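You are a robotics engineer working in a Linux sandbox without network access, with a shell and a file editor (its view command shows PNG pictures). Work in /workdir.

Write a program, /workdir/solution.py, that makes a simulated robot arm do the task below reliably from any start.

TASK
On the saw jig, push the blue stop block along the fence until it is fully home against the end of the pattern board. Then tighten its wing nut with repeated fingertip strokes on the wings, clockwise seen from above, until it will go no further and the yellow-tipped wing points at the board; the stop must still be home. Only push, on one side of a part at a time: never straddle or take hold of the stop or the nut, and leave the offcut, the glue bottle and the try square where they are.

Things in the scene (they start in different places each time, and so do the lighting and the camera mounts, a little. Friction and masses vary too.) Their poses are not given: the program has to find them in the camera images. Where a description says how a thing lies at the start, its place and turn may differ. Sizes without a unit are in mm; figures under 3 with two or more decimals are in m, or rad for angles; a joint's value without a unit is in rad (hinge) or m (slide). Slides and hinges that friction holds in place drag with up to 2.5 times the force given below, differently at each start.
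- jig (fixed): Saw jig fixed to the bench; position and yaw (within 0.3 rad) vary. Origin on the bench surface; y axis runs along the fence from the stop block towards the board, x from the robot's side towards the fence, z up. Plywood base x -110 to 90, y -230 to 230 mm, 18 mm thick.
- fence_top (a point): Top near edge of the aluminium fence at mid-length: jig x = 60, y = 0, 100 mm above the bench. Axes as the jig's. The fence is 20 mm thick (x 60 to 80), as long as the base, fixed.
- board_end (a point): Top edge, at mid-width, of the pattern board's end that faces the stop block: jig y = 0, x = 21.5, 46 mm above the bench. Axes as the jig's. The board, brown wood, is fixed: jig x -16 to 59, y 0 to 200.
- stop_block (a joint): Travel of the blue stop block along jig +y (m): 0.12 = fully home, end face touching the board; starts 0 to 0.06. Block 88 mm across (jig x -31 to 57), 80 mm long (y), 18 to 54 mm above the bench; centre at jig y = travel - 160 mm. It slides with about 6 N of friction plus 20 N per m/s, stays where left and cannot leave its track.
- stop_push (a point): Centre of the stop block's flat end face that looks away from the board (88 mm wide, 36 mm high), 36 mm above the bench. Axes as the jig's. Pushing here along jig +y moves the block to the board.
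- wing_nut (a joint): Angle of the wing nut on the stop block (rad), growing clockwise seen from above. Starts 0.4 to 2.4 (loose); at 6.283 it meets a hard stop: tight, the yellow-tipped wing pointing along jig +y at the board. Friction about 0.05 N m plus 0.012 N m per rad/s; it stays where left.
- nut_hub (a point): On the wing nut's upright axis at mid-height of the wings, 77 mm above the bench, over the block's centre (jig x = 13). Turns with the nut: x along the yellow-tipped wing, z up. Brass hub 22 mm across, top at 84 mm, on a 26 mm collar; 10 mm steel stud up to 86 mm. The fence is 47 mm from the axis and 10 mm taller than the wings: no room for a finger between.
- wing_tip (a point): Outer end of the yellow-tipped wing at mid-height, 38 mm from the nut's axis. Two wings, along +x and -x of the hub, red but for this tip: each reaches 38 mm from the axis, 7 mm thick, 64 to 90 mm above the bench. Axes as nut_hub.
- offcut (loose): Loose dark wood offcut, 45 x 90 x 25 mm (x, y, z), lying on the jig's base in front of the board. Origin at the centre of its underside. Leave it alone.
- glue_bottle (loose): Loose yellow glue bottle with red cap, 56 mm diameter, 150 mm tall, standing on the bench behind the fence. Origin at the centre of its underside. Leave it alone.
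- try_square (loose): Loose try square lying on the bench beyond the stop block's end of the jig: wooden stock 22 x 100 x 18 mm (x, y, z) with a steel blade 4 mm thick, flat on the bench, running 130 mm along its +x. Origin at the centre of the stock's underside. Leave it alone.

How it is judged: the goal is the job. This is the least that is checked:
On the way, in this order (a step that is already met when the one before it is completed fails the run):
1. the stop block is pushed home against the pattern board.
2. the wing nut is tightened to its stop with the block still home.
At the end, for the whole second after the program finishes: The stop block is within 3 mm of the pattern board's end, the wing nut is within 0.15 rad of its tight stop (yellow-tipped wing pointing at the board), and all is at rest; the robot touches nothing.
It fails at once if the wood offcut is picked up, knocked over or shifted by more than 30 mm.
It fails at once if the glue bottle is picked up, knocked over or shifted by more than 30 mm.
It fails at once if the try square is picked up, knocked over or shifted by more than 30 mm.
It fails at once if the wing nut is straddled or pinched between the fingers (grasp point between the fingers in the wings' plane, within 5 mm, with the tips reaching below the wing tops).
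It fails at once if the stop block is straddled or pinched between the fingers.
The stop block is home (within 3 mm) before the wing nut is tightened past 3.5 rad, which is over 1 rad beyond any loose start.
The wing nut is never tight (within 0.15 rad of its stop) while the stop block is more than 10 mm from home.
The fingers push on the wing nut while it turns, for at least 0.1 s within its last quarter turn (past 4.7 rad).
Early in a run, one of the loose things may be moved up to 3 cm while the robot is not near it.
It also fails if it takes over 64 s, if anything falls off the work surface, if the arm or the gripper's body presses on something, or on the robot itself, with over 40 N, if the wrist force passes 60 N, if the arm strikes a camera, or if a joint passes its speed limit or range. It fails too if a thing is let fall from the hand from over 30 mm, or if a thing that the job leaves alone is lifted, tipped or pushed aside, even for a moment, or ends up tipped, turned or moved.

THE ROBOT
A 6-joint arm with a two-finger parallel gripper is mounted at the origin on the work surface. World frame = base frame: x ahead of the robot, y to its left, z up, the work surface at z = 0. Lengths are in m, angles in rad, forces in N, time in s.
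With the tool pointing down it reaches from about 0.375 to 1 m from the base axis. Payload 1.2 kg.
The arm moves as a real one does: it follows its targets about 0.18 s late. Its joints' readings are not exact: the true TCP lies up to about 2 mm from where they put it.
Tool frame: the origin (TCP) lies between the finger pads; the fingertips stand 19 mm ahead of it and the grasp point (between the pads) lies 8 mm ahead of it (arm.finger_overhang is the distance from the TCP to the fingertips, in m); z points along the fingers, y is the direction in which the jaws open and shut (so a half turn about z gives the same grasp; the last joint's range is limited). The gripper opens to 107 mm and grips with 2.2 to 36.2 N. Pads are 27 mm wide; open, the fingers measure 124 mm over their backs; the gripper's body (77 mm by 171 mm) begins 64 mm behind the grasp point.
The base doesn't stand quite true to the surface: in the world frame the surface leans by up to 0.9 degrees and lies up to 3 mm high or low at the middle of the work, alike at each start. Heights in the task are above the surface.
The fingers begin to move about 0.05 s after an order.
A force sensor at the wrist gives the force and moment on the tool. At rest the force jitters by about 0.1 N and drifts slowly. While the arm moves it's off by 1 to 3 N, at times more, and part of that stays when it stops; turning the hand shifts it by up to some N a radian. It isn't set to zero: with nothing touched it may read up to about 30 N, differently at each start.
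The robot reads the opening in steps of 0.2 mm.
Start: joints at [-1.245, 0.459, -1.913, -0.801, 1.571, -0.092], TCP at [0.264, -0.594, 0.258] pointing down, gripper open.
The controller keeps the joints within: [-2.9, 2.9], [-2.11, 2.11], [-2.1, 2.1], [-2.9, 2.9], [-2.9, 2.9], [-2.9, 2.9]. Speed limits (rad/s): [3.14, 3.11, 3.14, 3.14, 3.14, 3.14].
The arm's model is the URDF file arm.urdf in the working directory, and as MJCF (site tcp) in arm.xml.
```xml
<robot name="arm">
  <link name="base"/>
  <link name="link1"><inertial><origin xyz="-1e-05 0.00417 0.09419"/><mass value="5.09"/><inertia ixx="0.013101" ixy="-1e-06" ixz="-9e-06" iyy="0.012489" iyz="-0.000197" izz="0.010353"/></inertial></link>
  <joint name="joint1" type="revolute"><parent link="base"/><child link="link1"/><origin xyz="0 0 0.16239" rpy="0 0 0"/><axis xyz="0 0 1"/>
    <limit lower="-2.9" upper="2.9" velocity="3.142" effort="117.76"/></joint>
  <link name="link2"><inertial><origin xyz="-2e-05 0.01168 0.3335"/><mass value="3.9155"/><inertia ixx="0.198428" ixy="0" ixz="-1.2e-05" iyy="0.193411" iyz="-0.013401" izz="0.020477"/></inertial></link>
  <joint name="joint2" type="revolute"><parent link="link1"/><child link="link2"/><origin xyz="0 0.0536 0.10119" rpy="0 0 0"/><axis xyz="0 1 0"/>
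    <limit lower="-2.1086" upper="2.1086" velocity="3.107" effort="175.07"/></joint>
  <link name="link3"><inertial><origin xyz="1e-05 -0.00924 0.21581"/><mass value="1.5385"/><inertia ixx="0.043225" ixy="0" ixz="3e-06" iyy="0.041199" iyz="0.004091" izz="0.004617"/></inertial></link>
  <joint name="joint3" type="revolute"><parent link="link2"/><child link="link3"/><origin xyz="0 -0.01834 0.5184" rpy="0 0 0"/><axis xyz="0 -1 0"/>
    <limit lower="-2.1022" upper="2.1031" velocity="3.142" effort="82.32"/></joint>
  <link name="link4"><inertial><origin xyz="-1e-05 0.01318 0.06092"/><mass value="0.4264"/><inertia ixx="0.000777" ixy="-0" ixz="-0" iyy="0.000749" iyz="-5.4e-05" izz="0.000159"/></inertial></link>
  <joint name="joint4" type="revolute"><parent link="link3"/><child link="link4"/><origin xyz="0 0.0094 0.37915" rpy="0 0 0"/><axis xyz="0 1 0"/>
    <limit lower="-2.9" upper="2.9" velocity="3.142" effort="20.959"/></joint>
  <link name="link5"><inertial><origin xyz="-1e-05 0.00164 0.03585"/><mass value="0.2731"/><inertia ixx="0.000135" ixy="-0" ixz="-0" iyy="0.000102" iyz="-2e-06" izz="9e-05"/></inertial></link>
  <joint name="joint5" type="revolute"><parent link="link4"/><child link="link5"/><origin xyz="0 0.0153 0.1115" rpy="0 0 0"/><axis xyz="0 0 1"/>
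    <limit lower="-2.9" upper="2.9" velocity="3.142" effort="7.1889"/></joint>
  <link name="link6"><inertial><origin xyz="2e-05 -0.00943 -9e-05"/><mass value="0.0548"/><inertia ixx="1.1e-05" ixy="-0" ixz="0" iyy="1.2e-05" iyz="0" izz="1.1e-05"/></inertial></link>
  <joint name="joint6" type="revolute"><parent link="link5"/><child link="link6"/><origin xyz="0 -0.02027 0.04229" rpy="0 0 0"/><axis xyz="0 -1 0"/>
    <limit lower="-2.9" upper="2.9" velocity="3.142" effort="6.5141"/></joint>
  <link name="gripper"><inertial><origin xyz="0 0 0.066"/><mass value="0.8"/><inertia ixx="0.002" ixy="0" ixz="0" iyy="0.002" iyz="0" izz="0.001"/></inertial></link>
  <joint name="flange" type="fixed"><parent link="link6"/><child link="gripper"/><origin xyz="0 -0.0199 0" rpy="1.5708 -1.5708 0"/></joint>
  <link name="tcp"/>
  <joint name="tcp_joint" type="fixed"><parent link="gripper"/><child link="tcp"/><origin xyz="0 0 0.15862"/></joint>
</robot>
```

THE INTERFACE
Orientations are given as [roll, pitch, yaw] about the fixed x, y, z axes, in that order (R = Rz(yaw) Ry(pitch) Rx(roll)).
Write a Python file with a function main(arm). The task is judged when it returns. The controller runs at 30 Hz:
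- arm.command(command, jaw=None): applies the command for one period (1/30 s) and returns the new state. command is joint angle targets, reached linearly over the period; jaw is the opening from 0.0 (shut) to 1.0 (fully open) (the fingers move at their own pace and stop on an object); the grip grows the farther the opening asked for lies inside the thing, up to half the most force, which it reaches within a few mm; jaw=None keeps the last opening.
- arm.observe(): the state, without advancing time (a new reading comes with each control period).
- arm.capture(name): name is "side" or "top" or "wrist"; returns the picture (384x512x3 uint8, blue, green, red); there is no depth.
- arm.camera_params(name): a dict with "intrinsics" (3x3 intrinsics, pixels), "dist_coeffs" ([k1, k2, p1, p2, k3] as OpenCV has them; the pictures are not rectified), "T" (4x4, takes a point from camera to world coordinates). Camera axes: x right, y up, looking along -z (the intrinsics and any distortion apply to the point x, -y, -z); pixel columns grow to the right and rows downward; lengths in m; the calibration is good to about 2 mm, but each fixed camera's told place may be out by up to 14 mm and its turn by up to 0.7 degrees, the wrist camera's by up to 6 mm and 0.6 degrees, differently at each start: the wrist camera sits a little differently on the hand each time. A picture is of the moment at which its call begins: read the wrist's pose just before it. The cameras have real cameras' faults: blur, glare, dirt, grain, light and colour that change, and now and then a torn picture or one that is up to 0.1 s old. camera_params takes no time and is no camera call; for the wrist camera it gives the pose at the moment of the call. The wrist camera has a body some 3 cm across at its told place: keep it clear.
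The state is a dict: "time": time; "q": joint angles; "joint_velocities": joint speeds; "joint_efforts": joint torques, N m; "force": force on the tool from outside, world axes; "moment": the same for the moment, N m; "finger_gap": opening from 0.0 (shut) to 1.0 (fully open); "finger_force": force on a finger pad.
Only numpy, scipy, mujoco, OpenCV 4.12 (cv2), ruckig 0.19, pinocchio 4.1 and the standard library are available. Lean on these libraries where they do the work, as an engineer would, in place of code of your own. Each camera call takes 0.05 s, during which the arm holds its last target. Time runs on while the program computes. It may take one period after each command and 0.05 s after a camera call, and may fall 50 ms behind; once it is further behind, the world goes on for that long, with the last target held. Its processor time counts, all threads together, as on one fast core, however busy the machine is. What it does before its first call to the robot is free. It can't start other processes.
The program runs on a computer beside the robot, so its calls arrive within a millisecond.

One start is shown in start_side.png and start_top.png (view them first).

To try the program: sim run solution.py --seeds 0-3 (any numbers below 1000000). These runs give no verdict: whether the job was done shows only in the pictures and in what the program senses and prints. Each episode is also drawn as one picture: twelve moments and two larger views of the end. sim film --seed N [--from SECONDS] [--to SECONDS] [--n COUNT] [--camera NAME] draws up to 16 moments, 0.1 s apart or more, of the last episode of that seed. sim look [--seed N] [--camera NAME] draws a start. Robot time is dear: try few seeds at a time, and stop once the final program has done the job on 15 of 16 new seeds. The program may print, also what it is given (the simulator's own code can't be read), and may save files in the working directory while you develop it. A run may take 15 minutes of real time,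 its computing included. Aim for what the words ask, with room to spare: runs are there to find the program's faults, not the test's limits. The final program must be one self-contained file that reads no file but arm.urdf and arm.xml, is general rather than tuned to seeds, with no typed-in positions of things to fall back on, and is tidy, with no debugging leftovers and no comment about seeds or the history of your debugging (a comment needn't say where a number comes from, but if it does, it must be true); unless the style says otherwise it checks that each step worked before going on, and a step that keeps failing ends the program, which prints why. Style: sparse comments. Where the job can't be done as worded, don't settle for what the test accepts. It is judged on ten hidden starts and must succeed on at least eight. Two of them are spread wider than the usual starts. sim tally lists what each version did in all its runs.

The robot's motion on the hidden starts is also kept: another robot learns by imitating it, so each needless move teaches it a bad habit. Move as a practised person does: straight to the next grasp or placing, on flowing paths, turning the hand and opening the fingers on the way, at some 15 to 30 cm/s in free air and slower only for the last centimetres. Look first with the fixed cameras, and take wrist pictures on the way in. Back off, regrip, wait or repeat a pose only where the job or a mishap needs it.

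```bash
cd /workdir; ls -la; cat arm.xml; sim --help
```

View /workdir/start_side.png

View /workdir/start_top.png

```text
total 536
drwxr-xr-x  3 agent agent   4096 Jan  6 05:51 .
drwxr-xr-x 23 root  root    4096 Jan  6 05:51 ..
-rw-r--r--  1 agent agent   3038 Jan  1  1970 arm.urdf
-rw-r--r--  1 agent agent   2074 Jan  1  1970 arm.xml
drwxr-xr-x  2 agent agent   4096 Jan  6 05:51 pics
-rw-r--r--  1 agent agent 323354 Jan  1  1970 start_side.png
-rw-r--r--  1 agent agent 203481 Jan  1  1970 start_top.png
<mujoco model="arm">
  <compiler angle="radian" eulerseq="XYZ"/>
  <worldbody>
    <body name="link1" pos="0 0 0.16239" euler="0 0 0">
      <joint name="joint1" axis="0 0 1" range="-2.9 2.9" armature="2.62"/>
      <inertial pos="-1e-05 0.00417 0.09419" mass="5.09" fullinertia="0.013101 0.012489 0.010353 -1e-06 -9e-06 -0.000197"/>
      <body name="link2" pos="0 0.0536 0.10119" euler="0 0 0">
        <joint name="joint2" axis="0 1 0" range="-2.1086 2.1086" armature="6.61"/>
        <inertial pos="-2e-05 0.01168 0.3335" mass="3.9155" fullinertia="0.198428 0.193411 0.020477 0 -1.2e-05 -0.013401"/>
        <body name="link3" pos="0 -0.01834 0.5184" euler="0 0 0">
          <joint name="joint3" axis="0 -1 0" range="-2.1022 2.1031" armature="0.94"/>
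          <inertial pos="1e-05 -0.00924 0.21581" mass="1.5385" fullinertia="0.043225 0.041199 0.004617 0 3e-06 0.004091"/>
          <body name="link4" pos="0 0.0094 0.37915" euler="0 0 0">
            <joint name="joint4" axis="0 1 0" range="-2.9 2.9" armature="0.122"/>
            <inertial pos="-1e-05 0.01318 0.06092" mass="0.4264" fullinertia="0.000777 0.000749 0.000159 -0 -0 -5.4e-05"/>
            <body name="link5" pos="0 0.0153 0.1115" euler="0 0 0">
              <joint name="joint5" axis="0 0 1" range="-2.9 2.9" armature="0.0224"/>
              <inertial pos="-1e-05 0.00164 0.03585" mass="0.2731" fullinertia="0.000135 0.000102 9e-05 -0 -0 -2e-06"/>
              <body name="link6" pos="0 -0.02027 0.04229" euler="0 0 0">
                <joint name="joint6" axis="0 -1 0" range="-2.9 2.9" armature="0.013"/>
                <inertial pos="2e-05 -0.00943 -9e-05" mass="0.0548" fullinertia="1.1e-05 1.2e-05 1.1e-05 -0 0 0"/>
                <body name="gripper" pos="0 -0.0199 0" euler="1.5708 -1.5708 0">
                  <inertial pos="0 0 0.066" mass="0.8" diaginertia="0.002 0.002 0.001"/>
                  <site name="tcp" pos="0 0 0.15862"/>
                </body>
              </body>
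            </body>
          </body>
        </body>
      </body>
    </body>
  </worldbody>
</mujoco>usage: sim [-h] {run,look,film,tally} ...

positional arguments:
  {run,look,film,tally}

options:
  -h, --help            show this help message and exit
```

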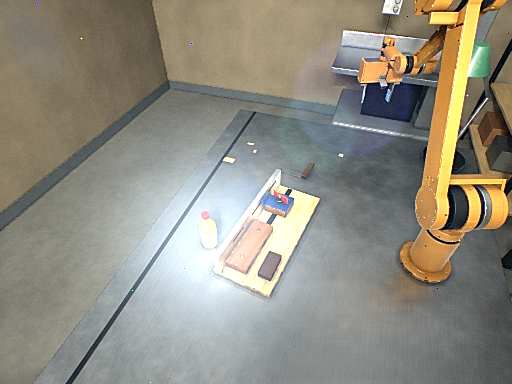

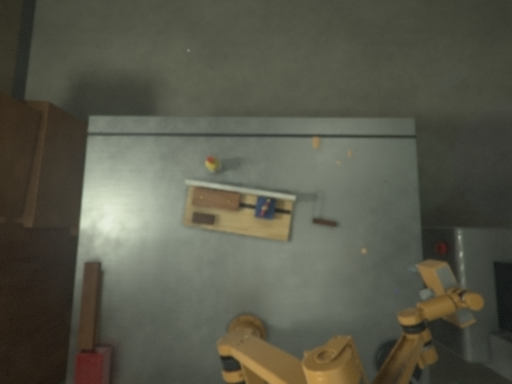

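```bash
cd /workdir; sim run --help; sim look --help; sim film --help; ls pics; nproc; python3 -c "import cv2,scipy;print(cv2.__version__)"; for s in 1 2 3; do sim look --seed $s; done; sim look --seed 1 --camera wrist
```

```text
usage: sim run [-h] [--seeds SEEDS] [--film] program

positional arguments:
  program

options:
  -h, --help     show this help message and exit
  --seeds SEEDS
  --film
usage: sim look [-h] [--seed SEED] [--camera CAMERA]

options:
  -h, --help       show this help message and exit
  --seed SEED
  --camera CAMERA
usage: sim film [-h] [--seed SEED] [--from START] [--to STOP] [--n N]
                [--camera CAMERA]

options:
  -h, --help       show this help message and exit
  --seed SEED
  --from START
  --to STOP
  --n N
  --camera CAMERA
4
4.12.0
picture: /workdir/pics/look_1.png
picture: /workdir/pics/look_2.png
picture: /workdir/pics/look_3.png
picture: /workdir/pics/look_4.png
```

View /workdir/pics/look_1.png

View /workdir/pics/look_2.png

View /workdir/pics/look_4.png

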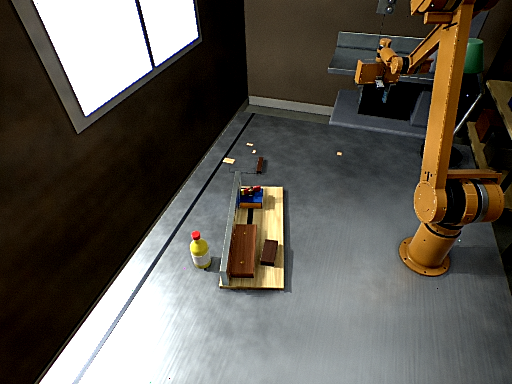

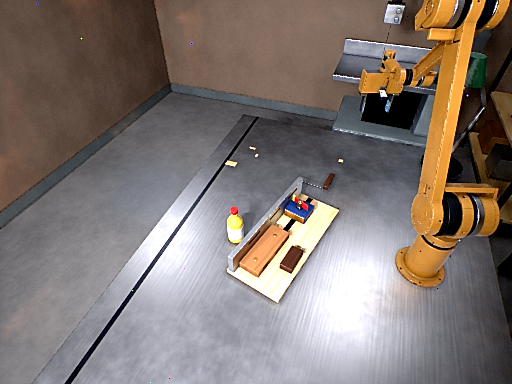

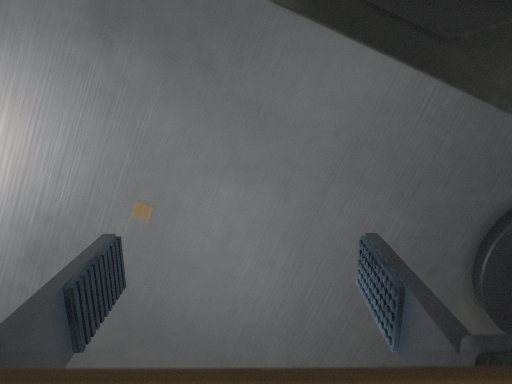

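```bash
cd /workdir; mkdir -p dev; cat > dev/probe0.py <<'E'
import numpy as np, cv2, pickle, time, os
def main(arm):
    d={}
    for n in ("top","side","wrist"):
        d[n]=(arm.capture(n),arm.camera_params(n))
    d['s']=arm.observe()
    np.set_printoptions(precision=4,suppress=True)
    for n in ("top","side","wrist"): print(n,d[n][1])
    print(d['s'],[a for a in dir(arm) if a[0]!='_'], os.getcwd())
    pickle.dump(d,open('/workdir/dev/p0_%d.pkl'%(time.time()*1000),'wb'))
E
sim run dev/probe0.py --seeds 0-1; ls dev
```

```text
seed 0: ran (1.45 s)
  peaks (forces smoothed over 0.04 s; joint_speed as a share of its limit): {'wrist_N': 0.02, 'joint_speed': 0.0}
  printed:
    top {'intrinsics': array([[280.064,   0.   , 254.54 ],
           [  0.   , 280.064, 192.076],
           [  0.   ,   0.   ,   1.   ]]), 'dist_coeffs': array([0., 0., 0., 0., 0.]), 'T': array([[-0.013 ,  0.9933, -0.1147,  0.4689],
           [-0.9998, -0.0116,  0.013 , -0.0379],
           [ 0.0116,  0.1148,  0.9933,  1.222 ],
           [ 0.    ,  0.    ,  0.    ,  1.    ]])}
    side {'intrinsics': array([[313.576,   0.   , 259.348],
           [  0.   , 313.208, 194.332],
           [  0.   ,   0.   ,   1.   ]]), 'dist_coeffs': array([-0.0529,  0.0582,  0.0001,  0.0002, -0.0191]), 'T': array([[-0.9401,  0.251 , -0.2307,  0.3307],
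           [-0.3399, -0.6378,  0.6911,  0.7409],
           [ 0.0263,  0.7281,  0.6849,  0.8577],
           [ 0.    ,  0.    ,  0.    ,  1.    ]])}
    wrist {'intrinsics': array([[370.968,   0.   , 256.236],
           [  0.   , 371.016, 191.884],
           [  0.   ,   0.   ,   1.   ]]), 'dist_coeffs': array([ 0.0069, -0.0556, -0.0003,  0.0001,  0.0377]), 'T': array([[-0.9144,  0.3904,  0.1074,  0.2894],
           [-0.4049, -0.8822, -0.2403, -0.6616],
           [ 0.0009, -0.2632,  0.9647,  0.394 ],
           [ 0.    ,  0.    ,  0.    ,  1.    ]])}
    {'time': 0.15, 'q': array([-1.2454,  0.4591, -1.9133, -0.8   ,  1.5708, -0.0924]), 'joint_velocities': array([ 0.0002,  0.0009, -0.0019, -0.0017,  0.0001, -0.0005]), 'joint_efforts': array([  0.1899, -20.9853,   8.1202,  -1.9483,   0.0008,   0.0027]), 'force': array([  4.5302,   8.9468, -14.8868]), 'moment': array([ 0.2801, -0.012 ,  0.0883]), 'finger_force': 0.0, 'finger_gap': 0.9994754589733983} ['IKError', 'camera_params', 'capture', 'command', 'finger_overhang', 'observe'] /workdir
seed 1: ran (1.45 s)
  peaks (forces smoothed over 0.04 s; joint_speed as a share of its limit): {'wrist_N': 0.02, 'joint_speed': 0.0}
  printed:
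    top {'intrinsics': array([[280.064,   0.   , 254.54 ],
           [  0.   , 280.064, 192.076],
           [  0.   ,   0.   ,   1.   ]]), 'dist_coeffs': array([0., 0., 0., 0., 0.]), 'T': array([[-0.0198,  0.992 , -0.1245,  0.4415],
           [-0.9998, -0.0194,  0.0041, -0.0242],
           [ 0.0017,  0.1246,  0.9922,  1.2367],
           [ 0.    ,  0.    ,  0.    ,  1.    ]])}
    side {'intrinsics': array([[313.576,   0.   , 259.348],
           [  0.   , 313.208, 194.332],
           [  0.   ,   0.   ,   1.   ]]), 'dist_coeffs': array([-0.0529,  0.0582,  0.0001,  0.0002, -0.0191]), 'T': array([[-0.9521,  0.2064, -0.2258,  0.3306],
           [-0.3059, -0.6548,  0.6911,  0.7545],
           [-0.0052,  0.7271,  0.6865,  0.873 ],
           [ 0.    ,  0.    ,  0.    ,  1.    ]])}
    wrist {'intrinsics': array([[370.968,   0.   , 256.236],
           [  0.   , 371.016, 191.884],
           [  0.   ,   0.   ,   1.   ]]), 'dist_coeffs': array([ 0.0069, -0.0556, -0.0003,  0.0001,  0.0377]), 'T': array([[-0.9144,  0.3904,  0.1074,  0.2894],
           [-0.4049, -0.8822, -0.2403, -0.6616],
           [ 0.0009, -0.2632,  0.9647,  0.394 ],
           [ 0.    ,  0.    ,  0.    ,  1.    ]])}
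    {'time': 0.15, 'q': array([-1.2454,  0.4591, -1.9133, -0.8   ,  1.5708, -0.0924]), 'joint_velocities': array([ 0.0003, -0.0011, -0.0011, -0.0008,  0.0006,  0.0025]), 'joint_efforts': array([  0.1831, -20.9726,   8.1168,  -1.943 ,   0.007 ,   0.0017]), 'force': array([ 1.4441, -8.3823, -3.8047]), 'moment': array([0.028 , 0.    , 0.0069]), 'finger_force': 0.0, 'finger_gap': 0.9994754589733983} ['IKError', 'camera_params', 'capture', 'command', 'finger_overhang', 'observe'] /workdir
2 run
p0_1799214696480.pkl
p0_1799214697762.pkl
probe0.py
```

```bash
cd /workdir; cat > dev/a.py <<'E'
import pickle,glob,numpy as np,mujoco,cv2
np.set_printoptions(precision=4,suppress=True)
m=mujoco.MjModel.from_xml_path('arm.xml');D=mujoco.MjData(m)
ims=[]
for f in sorted(glob.glob('dev/p0*')):
    d=pickle.load(open(f,'rb'));D.qpos[:]=d['s']['q'];mujoco.mj_forward(m,D)
    T=np.eye(4);T[:3,:3]=D.site_xmat[0].reshape(3,3);T[:3,3]=D.site_xpos[0]
    print(T);print(np.linalg.inv(T)@d['wrist'][1]['T'])
    ims.append(np.hstack([cv2.resize(d['top'][0][130:280,150:350],None,fx=4,fy=4,interpolation=cv2.INTER_CUBIC),cv2.resize(d['side'][0][150:300,150:350],None,fx=4,fy=4,interpolation=cv2.INTER_CUBIC)]))
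cv2.imwrite('dev/v.png',np.vstack(ims))
E
python3 dev/a.py
```

View /workdir/dev/v.png

```text
[[ 0.4057 -0.914  -0.0005  0.2636]
 [-0.914  -0.4057  0.0015 -0.5938]
 [-0.0016 -0.0001 -1.      0.2569]
 [ 0.      0.      0.      1.    ]]
[[-0.001   0.9651  0.2617  0.0722]
 [ 1.      0.0012 -0.0008  0.0039]
 [-0.0011  0.2617 -0.9651 -0.1373]
 [ 0.      0.      0.      1.    ]]
[[ 0.4057 -0.914  -0.0005  0.2636]
 [-0.914  -0.4057  0.0015 -0.5938]
 [-0.0016 -0.0001 -1.      0.2568]
 [ 0.      0.      0.      1.    ]]
[[-0.0009  0.9651  0.2617  0.0722]
 [ 1.      0.0012 -0.0008  0.004 ]
 [-0.0011  0.2617 -0.9651 -0.1373]
 [ 0.      0.      0.      1.    ]]
```

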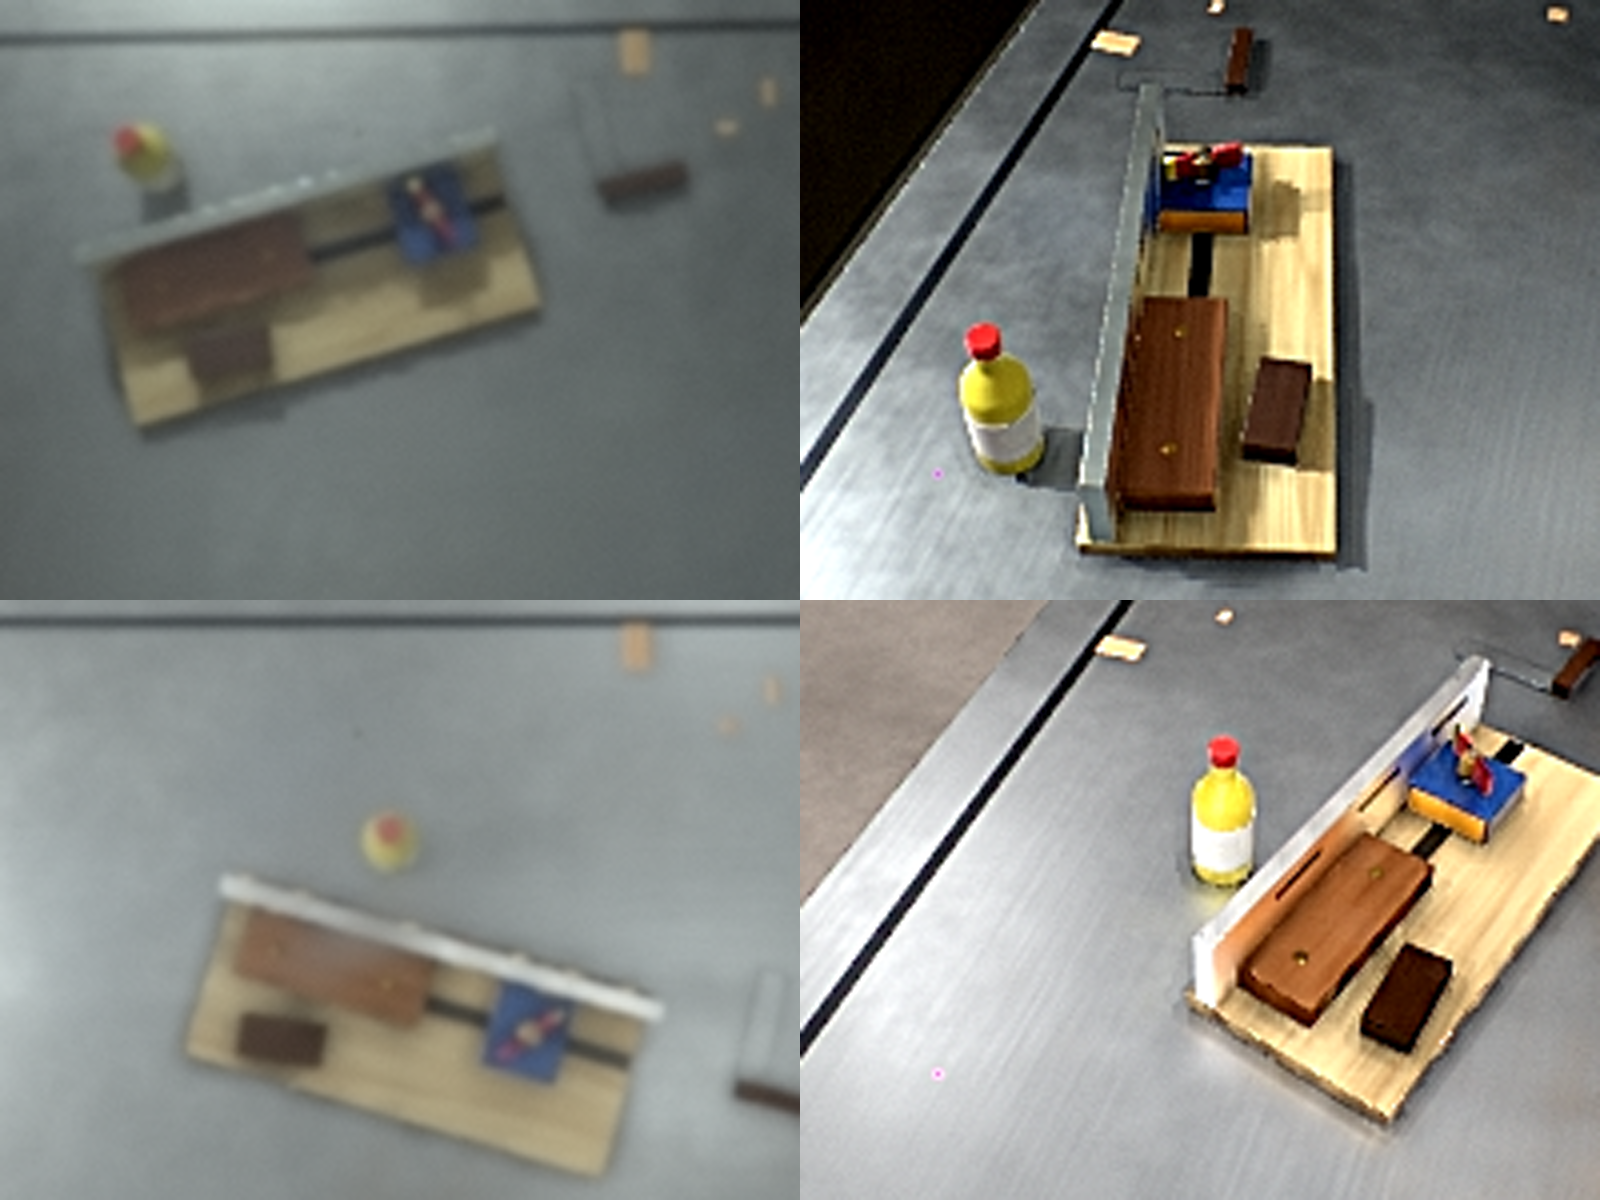

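```bash
cd /workdir; cat > dev/core.py <<'E'
import numpy as np, cv2, mujoco
from scipy.spatial.transform import Rotation
DT=1/30
class Picture:
    def __init__(s,img,p):
        s.img=img; s.K=np.array(p["intrinsics"]); s.dist=np.array(p["dist_coeffs"]); s.T=np.array(p["T"])
    def project(s,P):
        c=(P-s.T[:3,3])@s.T[:3,:3]
        x=c[...,0]/-c[...,2]; y=c[...,1]/c[...,2]
        k1,k2,p1,p2,k3=s.dist
        r=np.minimum(x*x+y*y,1.2); g=1+r*(k1+r*(k2+r*k3))
        u=x*g+2*p1*x*y+p2*(r+2*x*x); v=y*g+p1*(r+2*y*y)+2*p2*x*y
        return np.stack([s.K[0,0]*u+s.K[0,2],s.K[1,1]*v+s.K[1,2]],-1)
def sample(img,uv):
    uv=uv.astype(np.float32)
    return cv2.remap(img,uv[...,0],uv[...,1],cv2.INTER_LINEAR,borderMode=cv2.BORDER_REPLICATE)
def rz(a):
    c,s=np.cos(a),np.sin(a); return np.array([[c,-s,0],[s,c,0],[0,0,1.]])
def survey(pics):
    cell=0.004
    X,Y=np.meshgrid(np.arange(0.2,1.05,cell),np.arange(-0.6,0.6,cell),indexing='ij')
    maps=[]
    for p in pics:
        f=cv2.GaussianBlur(p.img,(0,0),1).astype(np.float32); tot=f.sum(2)+40
        warm=(f[...,2]-f[...,0])/tot; blue=(f[...,0]-np.maximum(f[...,1],f[...,2]))/tot
        b=sample(blue,p.project(np.dstack([X,Y,0*X+0.054]))); w=sample(warm,p.project(np.dstack([X,Y,0*X+0.022])))
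        b=cv2.blur(b,(19,19))-cv2.blur(b,(61,61))
        maps.append((np.maximum(b,0),w-np.median(w)))
    both=np.prod([cv2.dilate(b,np.ones((13,13))) for b,_ in maps],0)
    i,j=np.unravel_index(cv2.blur(both,(13,13)).argmax(),X.shape)
    near=np.hypot(X-X[i,j],Y-Y[i,j])<0.06
    gx,gy=[g.ravel() for g in np.meshgrid(np.arange(-0.145,0.05,0.01),np.arange(-0.275,0.28,0.01))]
    model=((gx>-0.11)&(abs(gy)<0.23)).astype(float); model-=model.mean()
    yaws=np.arange(-0.7,0.7,0.02); travels=np.arange(0,0.121,0.02)
    score=0; cs=[]
    for b,w in maps:
        b=b*near; k=np.maximum(b-0.6*b.max(),0); c=np.array([(k*X).sum(),(k*Y).sum()])/k.sum(); cs.append(c)
        a=yaws[:,None,None]; dx=gx-0.013; dy=gy-(travels[:,None]-0.16)
        px=c[0]+np.cos(a)*dx-np.sin(a)*dy; py=c[1]+np.sin(a)*dx+np.cos(a)*dy
        v=sample(np.clip(w,0,0.1),np.stack([(py-Y[0,0])/cell,(px-X[0,0])/cell],-1).reshape(-1,len(gx),2))
        score=score+v@model/(v.std(1)*model.std()*len(gx)+1e-9)/len(maps)
    i,j=np.unravel_index(score.argmax(),(len(yaws),len(travels)))
    return np.mean(cs,0),yaws[i],travels[j],score.max(),cs
class Kin:
    def __init__(s):
        s.m=mujoco.MjModel.from_xml_path('arm.xml'); s.d=mujoco.MjData(s.m); s.J=np.zeros((6,6))
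    def fk(s,q):
        s.d.qpos[:]=q; mujoco.mj_kinematics(s.m,s.d)
        return s.d.site_xpos[0].copy(),s.d.site_xmat[0].reshape(3,3).copy()
    def ik(s,q,p,R):
        q=q.copy()
        for _ in range(4):
            p0,R0=s.fk(q); mujoco.mj_comPos(s.m,s.d); mujoco.mj_jacSite(s.m,s.d,s.J[:3],s.J[3:],0)
            e=np.r_[p-p0,0.5*np.cross(R0.T,R.T).sum(0)]
            q+=np.linalg.solve(s.J.T@s.J+1e-6*np.eye(6),s.J.T@e)
        return q
def down(yaw): return rz(yaw)@np.diag([1.,-1,-1])
E
cat > dev/b.py <<'E'
import sys,pickle,glob,time;sys.path.insert(0,'dev')
from core import *
for f in sorted(glob.glob('dev/p0*')):
    d=pickle.load(open(f,'rb'));t=time.time()
    print(survey([Picture(*d[n]) for n in('top','side')]),time.time()-t)
E
python3 dev/b.py
cat dev/core.py > dev/probe1.py; cat >> dev/probe1.py <<'E'
import pickle,time
def main(arm):
    K=Kin(); d={'w':[],'log':[]}
    for n in ("top","side","wrist"):
        p=arm.camera_params(n); d[n]=(arm.capture(n),p)
    c,yaw,tr,sc,cs=survey([Picture(*d[n]) for n in('top','side')]); print(c,yaw,tr,sc,cs)
    d['coarse']=(c,yaw,tr)
    q=arm.observe()['q'].copy(); d['q0']=q; p,R=K.fk(q); cur=[np.r_[p,np.arctan2(R[1,0],R[0,0])],q]
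    def go(x,y,z,T):
        g=np.r_[np.r_[c,0]+rz(yaw)@[x,y,z+0.019],yaw]; a=cur[0]; n=int(T*30)
        for i in range(1,n+9):
            s=min(i/n,1); s=s**3*(10-15*s+6*s*s); t=a+(g-a)*s
            cur[1]=K.ik(cur[1],t[:3],down(t[3])); st=arm.command(cur[1],0.0)
            d['log'].append((st['time'],t,K.fk(st['q'])[0],st['force'],st['finger_gap']))
        cur[0]=g
        pr=arm.camera_params('wrist'); q=arm.observe()['q']; d['w'].append((arm.capture('wrist'),pr,q))
    go(0,-0.075,0.19,2.5); go(0,-0.075,0.12,0.7); go(-0.01,-0.03,0.115,0.6)
    d['side2']=arm.capture('side')
    pickle.dump(d,open('/workdir/dev/p1_%d.pkl'%(time.time()*1000),'wb'))
E
sim run dev/probe1.py --seeds 0-3
```

```text
(array([ 0.61919316, -0.04621785]), np.float64(0.2600000000000009), np.float64(0.02), np.float64(0.8495236542659974), [array([ 0.61725113, -0.039954  ]), array([ 0.6211352 , -0.05248171])]) 0.11719751358032227
(array([ 0.41613242, -0.1522699 ]), np.float64(-0.21999999999999953), np.float64(0.04), np.float64(0.7083914109082529), [array([ 0.41469121, -0.156175  ]), array([ 0.41757362, -0.1483648 ])]) 0.06272625923156738
seed 0: ran (6.25 s)
  peaks (forces smoothed over 0.04 s; joint_speed as a share of its limit): {'wrist_N': 1.91, 'joint_speed': 0.2}
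  printed:
    [ 0.41613242 -0.1522699 ] -0.21999999999999953 0.04 0.7083914109082529 [array([ 0.41469121, -0.156175  ]), array([ 0.41757362, -0.1483648 ])]
seed 1: ran (6.25 s)
  peaks (forces smoothed over 0.04 s; joint_speed as a share of its limit): {'wrist_N': 1.84, 'joint_speed': 0.25}
  printed:
    [ 0.61919316 -0.04621785] 0.2600000000000009 0.02 0.8495236542659974 [array([ 0.61725113, -0.039954  ]), array([ 0.6211352 , -0.05248171])]
seed 2: ran (6.25 s)
  peaks (forces smoothed over 0.04 s; joint_speed as a share of its limit): {'wrist_N': 2.11, 'joint_speed': 0.21}
  printed:
    [ 0.48396407 -0.06738799] -0.1799999999999995 0.04 0.6372467061788071 [array([ 0.46513659, -0.07661808]), array([ 0.50279155, -0.05815791])]
seed 3: ran (6.25 s)
  peaks (forces smoothed over 0.04 s; joint_speed as a share of its limit): {'wrist_N': 1.31, 'joint_speed': 0.23}
  printed:
    [ 0.46140079 -0.02647667] 0.0400000000000007 0.02 0.7061250032222388 [array([ 0.46779025, -0.03535169]), array([ 0.45501134, -0.01760164])]
seed 0 drawn, picture: /workdir/pics/film_6_0.png
seed 1 drawn, picture: /workdir/pics/film_6_1.png
seed 2 drawn, picture: /workdir/pics/film_6_2.png
seed 3 drawn, picture: /workdir/pics/film_6_3.png
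4 run
```

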